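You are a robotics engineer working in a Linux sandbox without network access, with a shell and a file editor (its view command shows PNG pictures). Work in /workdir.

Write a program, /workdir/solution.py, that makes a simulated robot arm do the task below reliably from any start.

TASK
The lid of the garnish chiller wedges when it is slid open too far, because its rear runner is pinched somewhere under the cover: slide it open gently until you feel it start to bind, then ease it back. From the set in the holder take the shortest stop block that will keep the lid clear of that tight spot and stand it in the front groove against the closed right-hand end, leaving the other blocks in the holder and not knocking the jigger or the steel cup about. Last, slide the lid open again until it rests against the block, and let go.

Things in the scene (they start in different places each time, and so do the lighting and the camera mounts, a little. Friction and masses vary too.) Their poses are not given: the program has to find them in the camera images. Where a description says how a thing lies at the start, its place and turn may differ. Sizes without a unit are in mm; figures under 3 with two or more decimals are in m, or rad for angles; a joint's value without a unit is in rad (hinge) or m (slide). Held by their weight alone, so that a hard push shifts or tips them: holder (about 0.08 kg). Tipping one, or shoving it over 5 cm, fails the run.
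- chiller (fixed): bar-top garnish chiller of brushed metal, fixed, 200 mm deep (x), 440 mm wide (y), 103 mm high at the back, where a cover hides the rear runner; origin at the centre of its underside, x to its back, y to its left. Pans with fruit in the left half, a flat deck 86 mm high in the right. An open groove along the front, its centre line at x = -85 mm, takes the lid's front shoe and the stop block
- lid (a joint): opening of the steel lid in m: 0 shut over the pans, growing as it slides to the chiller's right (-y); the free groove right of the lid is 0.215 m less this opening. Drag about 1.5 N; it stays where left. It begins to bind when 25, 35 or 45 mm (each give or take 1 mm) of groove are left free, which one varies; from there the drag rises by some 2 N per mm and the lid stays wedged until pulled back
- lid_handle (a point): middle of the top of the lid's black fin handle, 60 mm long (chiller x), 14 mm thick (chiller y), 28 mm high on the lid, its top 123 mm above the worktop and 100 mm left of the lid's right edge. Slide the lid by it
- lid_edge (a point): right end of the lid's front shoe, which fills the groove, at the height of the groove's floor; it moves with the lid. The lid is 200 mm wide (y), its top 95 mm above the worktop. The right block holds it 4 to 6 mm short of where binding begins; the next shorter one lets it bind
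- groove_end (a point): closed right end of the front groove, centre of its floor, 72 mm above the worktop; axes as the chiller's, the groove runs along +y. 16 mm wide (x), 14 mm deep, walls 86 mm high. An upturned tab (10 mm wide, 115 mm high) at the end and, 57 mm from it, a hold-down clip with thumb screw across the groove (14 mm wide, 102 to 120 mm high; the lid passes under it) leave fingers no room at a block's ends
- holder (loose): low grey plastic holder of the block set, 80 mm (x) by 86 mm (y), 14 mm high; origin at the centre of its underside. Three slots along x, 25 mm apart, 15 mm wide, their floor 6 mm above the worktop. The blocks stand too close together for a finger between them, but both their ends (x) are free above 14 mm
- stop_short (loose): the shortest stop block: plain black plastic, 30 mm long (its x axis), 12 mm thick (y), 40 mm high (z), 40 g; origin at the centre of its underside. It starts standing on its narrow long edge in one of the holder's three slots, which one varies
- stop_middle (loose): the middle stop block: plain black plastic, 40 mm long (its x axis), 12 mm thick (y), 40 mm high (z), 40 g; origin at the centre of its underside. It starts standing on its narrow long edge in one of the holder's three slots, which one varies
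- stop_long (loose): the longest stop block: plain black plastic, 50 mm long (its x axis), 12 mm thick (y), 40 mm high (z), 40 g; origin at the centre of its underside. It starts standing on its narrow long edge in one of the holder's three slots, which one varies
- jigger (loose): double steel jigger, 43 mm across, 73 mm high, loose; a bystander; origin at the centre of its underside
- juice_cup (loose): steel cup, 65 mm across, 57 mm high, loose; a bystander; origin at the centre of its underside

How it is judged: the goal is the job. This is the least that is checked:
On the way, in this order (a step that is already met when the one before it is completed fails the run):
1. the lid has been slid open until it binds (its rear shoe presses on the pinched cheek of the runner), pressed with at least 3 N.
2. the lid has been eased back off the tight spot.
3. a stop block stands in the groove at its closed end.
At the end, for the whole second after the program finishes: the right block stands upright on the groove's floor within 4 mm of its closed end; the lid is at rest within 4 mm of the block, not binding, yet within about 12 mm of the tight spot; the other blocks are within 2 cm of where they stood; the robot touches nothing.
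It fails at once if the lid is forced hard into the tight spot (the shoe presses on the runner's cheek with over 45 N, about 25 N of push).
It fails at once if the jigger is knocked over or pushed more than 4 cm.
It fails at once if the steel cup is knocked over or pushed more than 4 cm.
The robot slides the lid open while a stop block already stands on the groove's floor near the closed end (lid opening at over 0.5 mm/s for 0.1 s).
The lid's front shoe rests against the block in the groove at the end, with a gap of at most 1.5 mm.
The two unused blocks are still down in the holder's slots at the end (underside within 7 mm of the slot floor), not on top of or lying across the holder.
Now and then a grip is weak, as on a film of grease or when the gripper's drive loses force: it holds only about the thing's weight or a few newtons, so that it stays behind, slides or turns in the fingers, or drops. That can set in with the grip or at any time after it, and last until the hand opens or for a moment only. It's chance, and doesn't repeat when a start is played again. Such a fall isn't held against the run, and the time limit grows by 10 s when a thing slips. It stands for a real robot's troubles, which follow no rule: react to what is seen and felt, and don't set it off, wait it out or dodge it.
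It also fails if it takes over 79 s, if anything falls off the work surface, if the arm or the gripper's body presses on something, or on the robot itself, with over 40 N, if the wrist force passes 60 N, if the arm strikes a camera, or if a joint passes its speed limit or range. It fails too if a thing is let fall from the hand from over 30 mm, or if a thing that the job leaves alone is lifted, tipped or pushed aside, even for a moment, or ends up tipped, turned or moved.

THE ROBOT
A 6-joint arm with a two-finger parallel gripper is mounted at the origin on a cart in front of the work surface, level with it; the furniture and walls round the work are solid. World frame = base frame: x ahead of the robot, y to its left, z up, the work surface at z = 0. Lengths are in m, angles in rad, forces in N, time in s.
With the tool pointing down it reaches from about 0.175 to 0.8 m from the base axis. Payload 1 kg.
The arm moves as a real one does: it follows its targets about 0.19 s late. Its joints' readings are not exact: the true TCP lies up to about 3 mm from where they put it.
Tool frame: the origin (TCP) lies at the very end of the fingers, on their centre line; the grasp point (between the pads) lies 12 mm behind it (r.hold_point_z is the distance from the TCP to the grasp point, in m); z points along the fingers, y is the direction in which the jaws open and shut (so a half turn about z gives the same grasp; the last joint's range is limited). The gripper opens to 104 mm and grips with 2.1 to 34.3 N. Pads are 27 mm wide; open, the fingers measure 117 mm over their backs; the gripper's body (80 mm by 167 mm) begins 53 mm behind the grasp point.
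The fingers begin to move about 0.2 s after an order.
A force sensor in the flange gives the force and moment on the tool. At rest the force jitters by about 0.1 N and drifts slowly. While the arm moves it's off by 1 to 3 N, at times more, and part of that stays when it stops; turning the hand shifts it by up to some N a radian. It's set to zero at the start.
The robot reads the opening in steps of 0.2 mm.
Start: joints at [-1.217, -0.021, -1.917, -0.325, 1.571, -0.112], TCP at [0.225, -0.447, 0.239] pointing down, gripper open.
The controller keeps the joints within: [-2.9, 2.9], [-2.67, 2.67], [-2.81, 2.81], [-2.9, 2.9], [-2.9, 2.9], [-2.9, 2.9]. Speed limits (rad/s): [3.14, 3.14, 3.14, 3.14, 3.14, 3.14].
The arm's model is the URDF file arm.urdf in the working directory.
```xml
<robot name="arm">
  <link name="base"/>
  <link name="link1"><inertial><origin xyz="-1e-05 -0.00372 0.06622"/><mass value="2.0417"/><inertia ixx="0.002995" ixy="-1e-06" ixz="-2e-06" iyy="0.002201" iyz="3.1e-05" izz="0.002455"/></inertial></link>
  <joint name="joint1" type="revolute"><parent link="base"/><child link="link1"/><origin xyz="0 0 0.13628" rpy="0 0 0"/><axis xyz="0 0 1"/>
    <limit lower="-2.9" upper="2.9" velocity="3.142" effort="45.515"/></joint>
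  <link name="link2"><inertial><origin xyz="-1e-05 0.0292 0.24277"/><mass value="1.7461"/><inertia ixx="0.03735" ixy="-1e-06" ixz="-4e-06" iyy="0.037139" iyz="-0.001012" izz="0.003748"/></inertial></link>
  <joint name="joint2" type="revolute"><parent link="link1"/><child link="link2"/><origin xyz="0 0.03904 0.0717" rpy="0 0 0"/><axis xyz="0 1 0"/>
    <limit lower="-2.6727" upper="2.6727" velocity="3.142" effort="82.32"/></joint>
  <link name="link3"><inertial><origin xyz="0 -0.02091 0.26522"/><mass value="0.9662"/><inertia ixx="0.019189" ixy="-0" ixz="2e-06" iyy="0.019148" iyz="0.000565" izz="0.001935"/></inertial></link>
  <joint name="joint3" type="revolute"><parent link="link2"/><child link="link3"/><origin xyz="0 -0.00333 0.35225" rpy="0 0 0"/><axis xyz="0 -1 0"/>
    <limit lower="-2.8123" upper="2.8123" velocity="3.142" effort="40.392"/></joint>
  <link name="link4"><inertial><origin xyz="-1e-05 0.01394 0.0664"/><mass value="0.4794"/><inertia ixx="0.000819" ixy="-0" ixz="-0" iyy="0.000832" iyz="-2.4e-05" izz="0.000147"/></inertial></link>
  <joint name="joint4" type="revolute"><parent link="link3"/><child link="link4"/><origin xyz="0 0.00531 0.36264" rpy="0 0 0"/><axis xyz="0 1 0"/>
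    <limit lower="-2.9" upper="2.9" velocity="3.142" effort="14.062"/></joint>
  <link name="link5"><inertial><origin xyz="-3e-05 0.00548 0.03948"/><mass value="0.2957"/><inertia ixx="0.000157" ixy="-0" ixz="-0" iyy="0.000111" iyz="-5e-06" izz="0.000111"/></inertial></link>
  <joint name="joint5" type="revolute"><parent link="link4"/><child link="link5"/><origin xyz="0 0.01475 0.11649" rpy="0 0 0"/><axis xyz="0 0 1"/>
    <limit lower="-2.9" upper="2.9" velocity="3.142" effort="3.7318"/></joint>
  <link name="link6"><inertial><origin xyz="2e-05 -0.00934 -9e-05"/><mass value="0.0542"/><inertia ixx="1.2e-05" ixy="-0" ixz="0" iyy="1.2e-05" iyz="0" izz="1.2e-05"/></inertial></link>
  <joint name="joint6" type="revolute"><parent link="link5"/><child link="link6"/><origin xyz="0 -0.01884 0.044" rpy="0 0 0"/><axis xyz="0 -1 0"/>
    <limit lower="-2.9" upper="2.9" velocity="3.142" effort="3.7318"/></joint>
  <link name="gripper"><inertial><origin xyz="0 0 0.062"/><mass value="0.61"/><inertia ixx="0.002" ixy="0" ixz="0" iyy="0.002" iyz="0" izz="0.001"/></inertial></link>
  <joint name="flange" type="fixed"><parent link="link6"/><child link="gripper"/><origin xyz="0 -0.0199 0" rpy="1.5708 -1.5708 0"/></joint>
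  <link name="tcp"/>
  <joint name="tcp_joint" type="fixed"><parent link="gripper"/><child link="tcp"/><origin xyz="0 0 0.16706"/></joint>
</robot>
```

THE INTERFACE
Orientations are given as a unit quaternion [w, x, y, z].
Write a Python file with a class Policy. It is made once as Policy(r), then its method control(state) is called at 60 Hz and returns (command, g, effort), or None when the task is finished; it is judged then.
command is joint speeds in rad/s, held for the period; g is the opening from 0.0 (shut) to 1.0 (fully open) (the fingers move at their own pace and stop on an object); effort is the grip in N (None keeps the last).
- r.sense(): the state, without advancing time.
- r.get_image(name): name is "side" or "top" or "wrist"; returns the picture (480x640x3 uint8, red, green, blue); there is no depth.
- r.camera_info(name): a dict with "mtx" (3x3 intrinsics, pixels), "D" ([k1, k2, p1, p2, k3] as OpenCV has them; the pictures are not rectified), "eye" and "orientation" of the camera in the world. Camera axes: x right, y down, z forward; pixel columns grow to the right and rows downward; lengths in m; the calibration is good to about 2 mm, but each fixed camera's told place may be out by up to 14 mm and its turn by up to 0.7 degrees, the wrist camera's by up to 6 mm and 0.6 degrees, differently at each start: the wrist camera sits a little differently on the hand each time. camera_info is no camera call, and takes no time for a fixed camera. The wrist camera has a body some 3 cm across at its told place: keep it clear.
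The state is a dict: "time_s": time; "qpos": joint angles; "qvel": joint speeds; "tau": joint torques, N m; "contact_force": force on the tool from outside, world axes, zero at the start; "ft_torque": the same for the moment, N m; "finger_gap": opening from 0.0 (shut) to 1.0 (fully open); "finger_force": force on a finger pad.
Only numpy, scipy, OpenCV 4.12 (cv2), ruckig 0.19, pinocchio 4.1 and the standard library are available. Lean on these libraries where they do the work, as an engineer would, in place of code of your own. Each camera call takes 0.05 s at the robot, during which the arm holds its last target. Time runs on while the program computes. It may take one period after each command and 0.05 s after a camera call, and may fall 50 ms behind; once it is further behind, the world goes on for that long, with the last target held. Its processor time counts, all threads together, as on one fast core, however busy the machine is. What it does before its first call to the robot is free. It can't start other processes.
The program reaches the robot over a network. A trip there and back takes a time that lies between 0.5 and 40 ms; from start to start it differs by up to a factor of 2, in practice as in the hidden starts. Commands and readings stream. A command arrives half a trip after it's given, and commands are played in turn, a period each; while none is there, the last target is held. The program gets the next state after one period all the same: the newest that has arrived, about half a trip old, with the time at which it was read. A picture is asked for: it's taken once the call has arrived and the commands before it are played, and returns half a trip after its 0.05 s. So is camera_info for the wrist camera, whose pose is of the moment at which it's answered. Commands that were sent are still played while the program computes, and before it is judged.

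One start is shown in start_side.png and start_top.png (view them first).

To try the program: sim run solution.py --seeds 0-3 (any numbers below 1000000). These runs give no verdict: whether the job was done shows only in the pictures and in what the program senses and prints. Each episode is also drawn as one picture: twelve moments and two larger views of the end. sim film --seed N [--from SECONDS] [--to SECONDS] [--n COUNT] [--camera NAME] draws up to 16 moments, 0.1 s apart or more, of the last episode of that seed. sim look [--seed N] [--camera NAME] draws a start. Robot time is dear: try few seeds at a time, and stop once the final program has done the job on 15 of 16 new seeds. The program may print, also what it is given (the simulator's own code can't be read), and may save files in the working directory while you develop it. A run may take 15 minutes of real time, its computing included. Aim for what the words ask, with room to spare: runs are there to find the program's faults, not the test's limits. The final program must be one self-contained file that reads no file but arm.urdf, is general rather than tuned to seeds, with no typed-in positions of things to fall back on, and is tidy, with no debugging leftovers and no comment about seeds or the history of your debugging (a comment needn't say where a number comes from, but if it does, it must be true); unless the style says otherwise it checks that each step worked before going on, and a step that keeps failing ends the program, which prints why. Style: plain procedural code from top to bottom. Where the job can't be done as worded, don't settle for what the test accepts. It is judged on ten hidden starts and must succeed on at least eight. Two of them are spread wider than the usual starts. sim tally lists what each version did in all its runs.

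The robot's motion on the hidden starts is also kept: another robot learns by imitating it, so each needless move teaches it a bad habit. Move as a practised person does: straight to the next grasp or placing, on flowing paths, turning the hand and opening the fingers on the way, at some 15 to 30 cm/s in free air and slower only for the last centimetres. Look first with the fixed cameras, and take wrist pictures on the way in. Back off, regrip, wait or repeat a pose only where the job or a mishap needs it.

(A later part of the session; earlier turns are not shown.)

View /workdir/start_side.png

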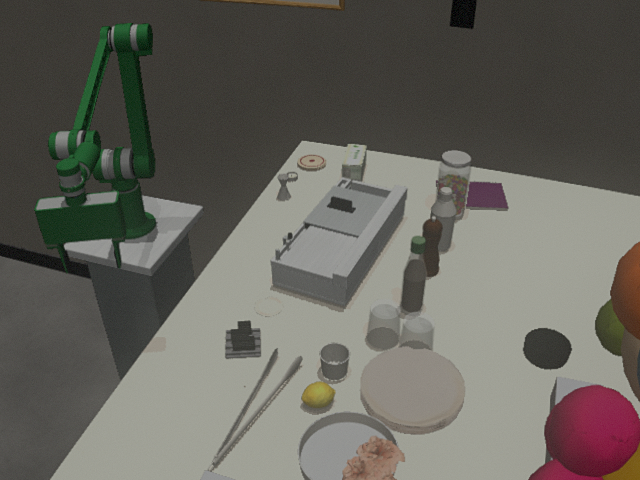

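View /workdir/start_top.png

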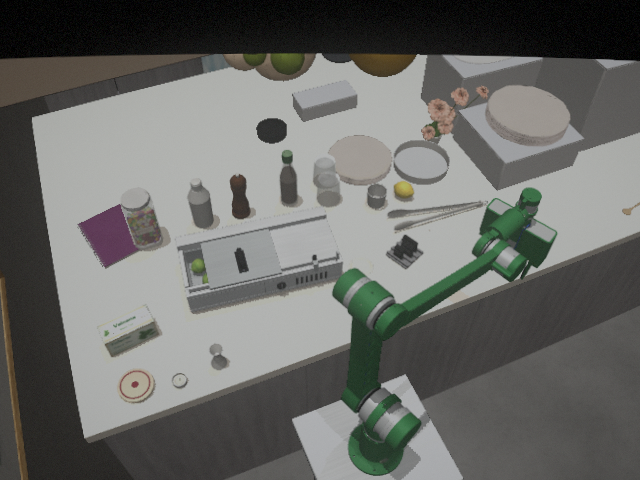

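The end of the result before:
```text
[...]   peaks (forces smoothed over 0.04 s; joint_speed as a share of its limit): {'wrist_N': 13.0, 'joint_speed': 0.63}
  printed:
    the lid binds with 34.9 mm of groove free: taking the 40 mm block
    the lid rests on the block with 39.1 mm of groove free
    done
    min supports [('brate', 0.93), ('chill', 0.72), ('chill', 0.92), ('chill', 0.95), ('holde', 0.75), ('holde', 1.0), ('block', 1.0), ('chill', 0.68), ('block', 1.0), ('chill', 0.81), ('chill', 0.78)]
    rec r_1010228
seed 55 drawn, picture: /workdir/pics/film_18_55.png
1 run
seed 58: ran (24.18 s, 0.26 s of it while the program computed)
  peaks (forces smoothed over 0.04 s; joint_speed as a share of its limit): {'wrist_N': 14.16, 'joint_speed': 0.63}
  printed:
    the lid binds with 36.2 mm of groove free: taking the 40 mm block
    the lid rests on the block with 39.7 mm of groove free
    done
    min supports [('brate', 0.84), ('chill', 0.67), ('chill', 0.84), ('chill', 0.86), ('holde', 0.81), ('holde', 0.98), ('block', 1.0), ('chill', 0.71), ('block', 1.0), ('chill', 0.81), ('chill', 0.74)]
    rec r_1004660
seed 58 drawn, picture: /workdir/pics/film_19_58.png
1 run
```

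```bash
cd /workdir && wc -l solution.py && grep -n "^def \|^class " solution.py | awk -F'[ (:]' '{print $3}' | sort | uniq -d; sed -n 1,420p solution.py
```

```bash
cd /workdir && sed -n 420,860p solution.py
```

```bash
cd /workdir && sed -n '860,$p' solution.py
```

```text
1280 solution.py
"""Find where the chiller's lid binds, fit the right stop block, and open the lid against it.

The job is the generator job() at the end of the file: it yields one command per control period.
Things are found by fitting the edges of box models to the pictures, roughly with the side camera,
then exactly with the wrist camera on the way in. The top camera is often blocked and is not used.
Units are m, rad, s and N; only the box models are written in mm.
"""
import itertools
from collections import deque
from types import SimpleNamespace as Record

import cv2
import numpy as np
import pinocchio as pin
from ruckig import InputParameter, OutputParameter, Ruckig, RuckigError, Synchronization
from scipy.spatial.transform import Rotation

cv2.setNumThreads(1)

MM = 0.001
DEG = np.pi / 180
QUARTER = np.pi / 2
DT = 1 / 60
START_JOINTS = np.array([-1.217, -0.021, -1.917, -0.325, 1.571, -0.112])

# The chiller, in its own frame.
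GROOVE_X = -85 * MM
GROOVE_END = -205 * MM
GROOVE_FLOOR = 72 * MM
DECK = 86 * MM
CLIP_GAP = 57 * MM          # open groove between its end and the clip
HANDLE_X = -30 * MM
HANDLE_TOP = 123 * MM
LID_TOP = 95 * MM
HANDLE_THICK = 14 * MM
HANDLE_TO_EDGE = 100 * MM
BIND_RATE = 2 / MM          # rise of the drag in the tight spot
BIND_MARGIN = 5 * MM        # the right block is this much longer than the groove left at the bind

# The blocks and their holder.
LENGTHS = (30 * MM, 40 * MM, 50 * MM)
BLOCK_THICK = 12 * MM
BLOCK_HIGH = 40 * MM
SLOTS = (-25 * MM, 0.0, 25 * MM)
SLOT_FLOOR = 6 * MM

# The steel cup, the only bystander near the hand's way.
CUP_HIGH = 57 * MM
CUP_BERTH = 38 * MM         # its radius, with room for the side camera's error

# Handling.
FULL_GAP = 104 * MM
GRIP_DEPTH = 22 * MM        # how far the fingertips reach down past a block's top
HANDLE_DEPTH = 19 * MM
FINGER_HALF_WIDTH = 14.5 * MM
HANDLE_OPENING = 44 * MM
SPARE_OPENING = 20 * MM     # by how much the fingers open wider than a block
SWIVEL_OPENING = 74 * MM    # wide enough to turn the hand round a standing block
HANDLE_GRIP = 10.0
BLOCK_GRIP = 15.0
ABOVE_ALL = 140 * MM        # the empty fingers clear the chiller at this height
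EASED_FREE = 78 * MM        # the lid is drawn back this far, which frees the deck for the block
REGRIP_X = -25 * MM         # where on the deck the block is stood for the change of grip
DOWN = np.array([0.0, 0.0, -1.0])
TRIES = 4

# Limits of the path in free air, for x, y, z, yaw and tilt.
SPEEDS = np.array([0.22, 0.24, 0.22, 2.0, 1.2])
ACCELERATIONS = np.array([0.9, 0.9, 1.0, 7.0, 3.0])
JERKS = np.array([10.0, 10.0, 12.0, 60.0, 20.0])


class Mishap(Exception):
    """A step did not work."""


# ---------------------------------------------------------------- frames and kinematics

ARM = pin.buildModelFromUrdf("arm.urdf")
ARM_DATA = ARM.createData()
TCP = ARM.getFrameId("tcp")


def frame(x=0.0, y=0.0, z=0.0, yaw=0.0, pitch=0.0, roll=0.0):
    T = np.eye(4)
    T[:3, :3] = pin.rpy.rpyToMatrix(roll, pitch, yaw)
    T[:3, 3] = x, y, z
    return T


def apply(T, points):
    return np.asarray(points) @ T[:3, :3].T + T[:3, 3]


def local(T, points):
    return (np.asarray(points) - T[:3, 3]) @ T[:3, :3]


def heading(T):
    return np.arctan2(T[1, 0], T[0, 0])


def nearest_turn(angle, near, period=np.pi):
    return angle + period * np.round((near - angle) / period)


def forward(q):
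    pin.framesForwardKinematics(ARM, ARM_DATA, q)
    return ARM_DATA.oMf[TCP].homogeneous


def inverse(T, q, rounds=2):
    """Joint angles near q that put the tool at T."""
    for _ in range(rounds):
        error = pin.log6(pin.SE3(np.linalg.solve(forward(q), T))).vector
        J = pin.computeFrameJacobian(ARM, ARM_DATA, q, TCP)
        q = q + np.linalg.solve(J.T @ J + 1e-6 * np.eye(6), J.T @ error)
    return q


def tool_frame(pose):
    """A pose is (x, y, z, yaw, tilt); the tilt is about the jaws' axis, 0 pointing down."""
    return frame(*pose, np.pi)


# ---------------------------------------------------------------- models
# A shape has edge samples, rows of (point, tangent, face normal, other face normal), and boxes
# that hide what lies behind them. Of a dark shape only the outline is looked for.

def box_shape(boxes, spacing, dark=False):
    """Shape of a union of boxes, each (x0, x1, y0, y1, z0, z1) in mm."""
    boxes = np.array(boxes, float).reshape(-1, 3, 2)
    low, high = boxes[:, :, 0], boxes[:, :, 1]
    axes = np.eye(3)
    rows = []
    for box, k, a, b in itertools.product(boxes, range(3), (0, 1), (0, 1)):
        i, j = (k + 1) % 3, (k + 2) % 3
        length = box[k, 1] - box[k, 0]
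        count = max(2, int(length / spacing)) if length > 4.5 else 0
        for n in range(count):
            along = box[k, 0] + length * (n + 0.5) / count
            point = along * axes[k] + box[i, a] * axes[i] + box[j, b] * axes[j]
            rows.append([point, axes[k], (2 * a - 1) * axes[i], (2 * b - 1) * axes[j]])
    edges = np.array(rows)
    filled = 0
    for a, b in ((1, -1), (-1, 1), (1, 1)):
        beside = (edges[:, 0] + 0.1 * (a * edges[:, 2] + b * edges[:, 3]))[:, None]
        filled = filled + ((beside > low) & (beside < high)).all(2).any(1)
    edges = edges[(filled == 0) | ((filled == 2) & (not dark))]     # no seams between flush faces
    edges[:, 0] *= MM
    return Record(edges=edges, low=low * MM, high=high * MM, dark=dark)


def cylinder_shape(x, y, radius, bottom, top):
    """Shape of a dark upright cylinder, sizes in mm."""
    def out(angle):
        return np.array([np.cos(angle), np.sin(angle), 0])

    half = 0.7 * radius
    shape = box_shape([(x - half, x + half, y - half, y + half, bottom + 1, top - 1)], 9, dark=True)
    rows = []
    for angle in np.arange(0, 360, 20) * DEG:
        foot = (x, y, 0) + radius * out(angle)
        rows += [[foot + (0, 0, z), out(angle + QUARTER), out(angle), (0, 0, up)]
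                 for z, up in ((bottom, -1), (top, 1))]
        rows += [[foot + (0, 0, z), (0, 0, 1), out(angle - 10 * DEG), out(angle + 10 * DEG)]
                 for z in np.arange(bottom + 5, top, 10)]
    shape.edges = np.array(rows) * np.array([MM, 1, 1, 1])[:, None]
    return shape


def pads_shape():
    """Outline of the open fingers' pads as the wrist camera sees it, in the tool frame."""
    shape = box_shape([(-12.8, 12, 52, 55, -41.3, -0.7), (-12.8, 12, -55, -52, -41.3, -0.7)],
                      2.5, dark=True)
    shape.edges = shape.edges[shape.edges[:, 0] @ (0.8, 0, 1) > -36 * MM]   # the rest is hidden
    return shape


def hand_points():
    """Points in the tool frame on a finger (from its pad's face outward), and on the rest."""
    finger = [(x, y * (7 + 0.17 * z), -z) for x in np.linspace(-1, 1, 5) * FINGER_HALF_WIDTH / MM
              for y in (0, 0.5, 1) for z in (0, 4, 8, 13, 19, 26, 34, 43, 53)]
    body = [(x, y, z) for x in np.linspace(-43, 43, 11) for y in np.linspace(-87, 87, 21)
            for z in np.linspace(-62, -132, 6) if abs(x) == 43 or abs(y) == 87 or z == -62]
    camera = list(itertools.product((50, 70, 92), (-35, -13, 9), (-125, -147, -169)))
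    return np.array(finger) * MM, np.array(body + camera) * MM


CHILLER = box_shape([(-100, 100, -220, 220, 0, 72),             # base
                     (-100, -93, -220, 220, 72, 86),            # groove's front wall
                     (-77, 100, -220, 220, 72, 86),             # deck
                     (-93, -77, -220, -205.3, 72, 86),          # groove's end
                     (67.3, 100, -220, 220, 86, 103),           # cover
                     (-89.8, -80.2, -210.7, -205.5, 86, 115),   # tab
                     (-102.8, -77, -148, -134.3, 102, 106),     # clip
                     (-102.8, -100, -148, -134.3, 70, 102)], 8)
SCREW = cylinder_shape(-85, -141, 5.7, 108.9, 120)
LID = box_shape([(-96, 90, -100, 100, 92, 95)], 8)
HANDLE = box_shape([(-68, 8, -12.9, 12.9, 95, 97.4), (-59.5, -0.5, -7, 7, 97.4, 119.5)], 4, True)
HOLDER = box_shape([(-39.7, 39.7, -42.6, 42.6, 0, 6)]
                   + [(-39.7, 39.7, y0, y1, 6, 14) for y0, y1 in
                      ((-37.8, -32.5), (-17.5, -7.5), (7.5, 17.5), (32.5, 37.8))], 8)
# Blocks are about their centres, and a little undersize for their rounded edges.
BLOCKS = {length: box_shape([(0.4 - length / MM / 2, length / MM / 2 - 0.4, -5.5, 5.5, -19.6, 19.6)],
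                            3, dark=True) for length in LENGTHS}
CUP = cylinder_shape(0, 0, 31, 0, 57)
PADS = pads_shape()
FINGER_POINTS, BODY_POINTS = hand_points()


def lid_frame(chiller, free):
    """The lid's frame when that much groove is free; its y = 0 runs through the handle."""
    return chiller @ frame(y=GROOVE_END + free + HANDLE_TO_EDGE)


def chiller_scene(chiller, free):
    lid = lid_frame(chiller, free)
    return [(CHILLER, chiller), (SCREW, chiller), (LID, lid), (HANDLE, lid)]


def slot_frame(holder, slot, offset=0.0):
    """Frame of a block standing in a slot."""
    return holder @ frame(offset, slot, SLOT_FLOOR + BLOCK_HIGH / 2)


def groove_frame(chiller, x, y, floor):
    """Frame of a block standing parallel to the groove; y counts from the groove's end."""
    return chiller @ frame(x, GROOVE_END + y, floor + BLOCK_HIGH / 2, QUARTER)


def scenery(bot):
    """Everything modelled but the chosen block."""
    return chiller_scene(bot.chiller, bot.free) + [(HOLDER, bot.holder)] + bot.spare_blocks


def surface_height(bot, point):
    """Height of whatever is modelled at that place, or of the worktop."""
    height = 0.0
    for shape, T in scenery(bot):
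        p = local(T, point)[:2]
        over = ((p > shape.low[:, :2]) & (p < shape.high[:, :2])).all(1)
        height = np.max(T[2, 3] + shape.high[over, 2], initial=height)
    return height


def off_chiller(bot, point):
    """Horizontal distance from the chiller's outline."""
    return np.linalg.norm(np.maximum(np.abs(local(bot.chiller, point)[:2]) - CHILLER.high[0, :2], 0))


def block_size(bot):
    return np.array([bot.length, BLOCK_THICK, BLOCK_HIGH])


def half_height(bot, block):
    return np.abs(block[2, :3]) @ block_size(bot) / 2


def upright(block):
    return abs(block[2, 2]) > 0.96


def in_holder(bot, block):
    return upright(block) and (np.abs(local(bot.holder, block[:3, 3])) < 35 * MM).all()


def on_chiller(bot, block):
    return off_chiller(bot, block[:3, 3]) == 0 and block[2, 3] > GROOVE_FLOOR


# ---------------------------------------------------------------- pictures

def camera_frame(info):
    T = np.eye(4)
    T[:3, :3] = Rotation.from_quat(info["orientation"], scalar_first=True).as_matrix()
    T[:3, 3] = info["eye"]
    return T


def make_lens(info):
    K = info["mtx"]
    maps = cv2.initUndistortRectifyMap(K, info["D"], None, K, (640, 480), cv2.CV_16SC2)
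    return Record(maps=maps, focal=K[0, 0], centre=K[:2, 2])


def make_view(picture, lens, T):
    """A rectified picture with its camera's frame; clear marks the pixels that may be used."""
    image = cv2.remap(picture, *lens.maps, cv2.INTER_LINEAR).astype(np.float32)
    clear = np.zeros((480, 640), np.uint8)
    clear[5:-5, 5:-5] = 1
    return Record(image=cv2.GaussianBlur(image, (5, 5), 0.7), lens=lens, T=T, clear=clear)


def side_view(bot):
    info = bot.robot.camera_info("side")
    return make_view(bot.robot.get_image("side"), make_lens(info), camera_frame(info))


def wrist_view(bot):
    """A wrist picture, posed for the moment at which it was taken, with the hand masked out."""
    before = bot.robot.sense()
    picture = bot.robot.get_image("wrist")
    late = max(0.0, bot.robot.sense()["time_s"] - 0.052 - before["time_s"])
    tool = forward(before["qpos"] + late * before["qvel"])
    view = make_view(picture, bot.lens, tool @ bot.mount)
    body = np.array([(x, y, -85) for x in (0, 24.5) for y in (-84, 84)]) * MM
    mask_out(view, apply(tool, body))
    finger = np.array([(x, y, z) for x in (-15, 15)
                       for y, z in ((-1, 1.5), (8, 1.5), (-1, -60), (17, -60))]) * MM
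    carriage = np.array([(x, y, -58) for x in (-15, 12) for y in (0, 70)]) * MM
    for part, side in itertools.product((finger, carriage), (-1, 1)):
        corners = (part + (0, before["finger_gap"] * FULL_GAP / 2, 0)) * (1, side, 1)
        mask_out(view, apply(tool, corners))
    return view


def mask_out(view, corners):
    if local(view.T, corners)[:, 2].min() > 0.02:
        cv2.fillConvexPoly(view.clear, cv2.convexHull(project(view, corners).astype(np.int32)), 0)


def project(view, points):
    p = local(view.T, points)
    return p[..., :2] / p[..., 2:] * view.lens.focal + view.lens.centre


def back_project(view, pixel, height):
    ray = view.T[:3, :3] @ np.append((pixel - view.lens.centre) / view.lens.focal, 1)
    return view.T[:3, 3] + ray * (height - view.T[2, 3]) / ray[2]


def pixel_index(u, v):
    return np.clip(v + 0.5, 0, 479).astype(int), np.clip(u + 0.5, 0, 639).astype(int)


def dark_spots(view, size, count):
    """Pixels at the middle of dark patches about size pixels across, the most marked first."""
    grey = np.log(cv2.pyrDown(view.image).mean(2) + 10)
    depth = cv2.GaussianBlur(grey, (0, 0), size / 3) - cv2.GaussianBlur(grey, (0, 0), size / 8)
    peak = (depth == cv2.dilate(depth, np.ones((7, 7)))) & (depth > 0.05) & (view.clear[::2, ::2] > 0)
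    v, u = np.nonzero(peak)
    return 2.0 * np.c_[u, v][np.argsort(-depth[v, u])[:count]]


# ---------------------------------------------------------------- searching and fitting

def edge_field(view, blur):
    """Per pixel, the way to the brighter side and the doubled angle of any edge, blurred."""
    halve = blur >= 2       # a coarse field is quicker made at half the size
    image, clear = (cv2.pyrDown(view.image), view.clear[::2, ::2]) if halve else (view.image, view.clear)
    image = np.log(image + 10)
    gx = cv2.Sobel(image, cv2.CV_32F, 1, 0, scale=1 / 8)
    gy = cv2.Sobel(image, cv2.CV_32F, 0, 1, scale=1 / 8)
    mean = np.full((1, 3), 1 / 3, np.float32)
    x, y, xx, yy, xy = (cv2.transform(a, mean) for a in (gx, gy, gx * gx, gy * gy, gx * gy))
    strong, faint = clear / np.sqrt(xx + yy + 0.15 ** 2), clear / (xx + yy + 0.03 ** 2)
    field = cv2.merge([x * strong, y * strong, (xx - yy) * faint, 2 * xy * faint])
    field = cv2.GaussianBlur(field, (0, 0), blur / 3 if halve else blur)
    return cv2.pyrUp(field) if halve else field


def spread(T, xs=(0,), ys=(0,), yaws=(0,)):
    """All the frames got by shifting and turning T in its own xy plane."""
    x, y, yaw = (a.ravel() for a in np.meshgrid(xs, ys, yaws))
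    moves = np.tile(np.eye(4), (len(x), 1, 1))
    moves[:, 0, 0] = moves[:, 1, 1] = np.cos(yaw)
    moves[:, 1, 0], moves[:, 0, 1] = np.sin(yaw), -np.sin(yaw)
    moves[:, 0, 3], moves[:, 1, 3] = x, y
    return T @ moves


def steps(reach, stride):
    return np.arange(-round(reach / stride), round(reach / stride) + 1) * stride


def match(view, field, shape, frames, every=1):
    """For each of the frames, how much edge the picture shows along the shape's edges."""
    point, tangent, a, b = shape.edges[::every].astype(np.float32).transpose(1, 2, 0)
    in_camera = (np.linalg.inv(view.T) @ frames).astype(np.float32)
    R, t = in_camera[:, :3, :3], in_camera[:, :3, 3:]
    eye = -(R * t).sum(1)
    faces_a, faces_b = eye @ a > (point * a).sum(0), eye @ b > (point * b).sum(0)
    p, d = R @ point + t, R @ tangent
    u, v = p[:, 0] / p[:, 2], p[:, 1] / p[:, 2]
    nx, ny = d[:, 1] - v * d[:, 2], u * d[:, 2] - d[:, 0]
    norm = np.sqrt(nx * nx + ny * ny) + 1e-6
    nx, ny = nx / norm, ny / norm
    lens = view.lens
    g = field[pixel_index(u * lens.focal + lens.centre[0], v * lens.focal + lens.centre[1])]
    if shape.dark:
        o = R @ (a + b)
        outward = np.sign(nx * (o[:, 0] - u * o[:, 2]) + ny * (o[:, 1] - v * o[:, 2]))
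        return (norm * outward * (g[..., 0] * nx + g[..., 1] * ny) * (faces_a != faces_b)).sum(1)
    return (norm * (g[..., 2] * (nx * nx - ny * ny) + g[..., 3] * 2 * nx * ny) * (faces_a | faces_b)).sum(1)


def visible_edges(view, scene, others=()):
    """For each shape of a scene, the edge samples that the camera can see."""
    eye = view.T[:3, 3]
    result = []
    for shape, T in scene:
        edges = shape.edges
        to_eye = local(T, eye) - edges[:, 0]
        a, b = (edges[:, 2] * to_eye).sum(1) > 0, (edges[:, 3] * to_eye).sum(1) > 0
        in_view = view.clear[pixel_index(*project(view, apply(T, edges[:, 0])).T)] > 0
        edges = edges[(a != b if shape.dark else a | b) & in_view]
        points = apply(T, edges[:, 0] + 0.3 * MM * (edges[:, 2] + edges[:, 3]))
        seen = np.ones(len(edges), bool)
        for other, U in [*scene, *others]:
            start = local(U, eye)
            ray = (local(U, points) - start + 1e-12)[:, None]
            t0, t1 = (other.low - start) / ray, (other.high - start) / ray
            enter, leave = np.minimum(t0, t1).max(2), np.maximum(t0, t1).min(2)
            limit = np.inf if shape.dark and other.dark else 0.995      # black on black shows nothing
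            seen &= ~((enter < leave) & (leave > 0) & (enter < limit)).any(1)
        result.append(edges[seen])
    return result
```

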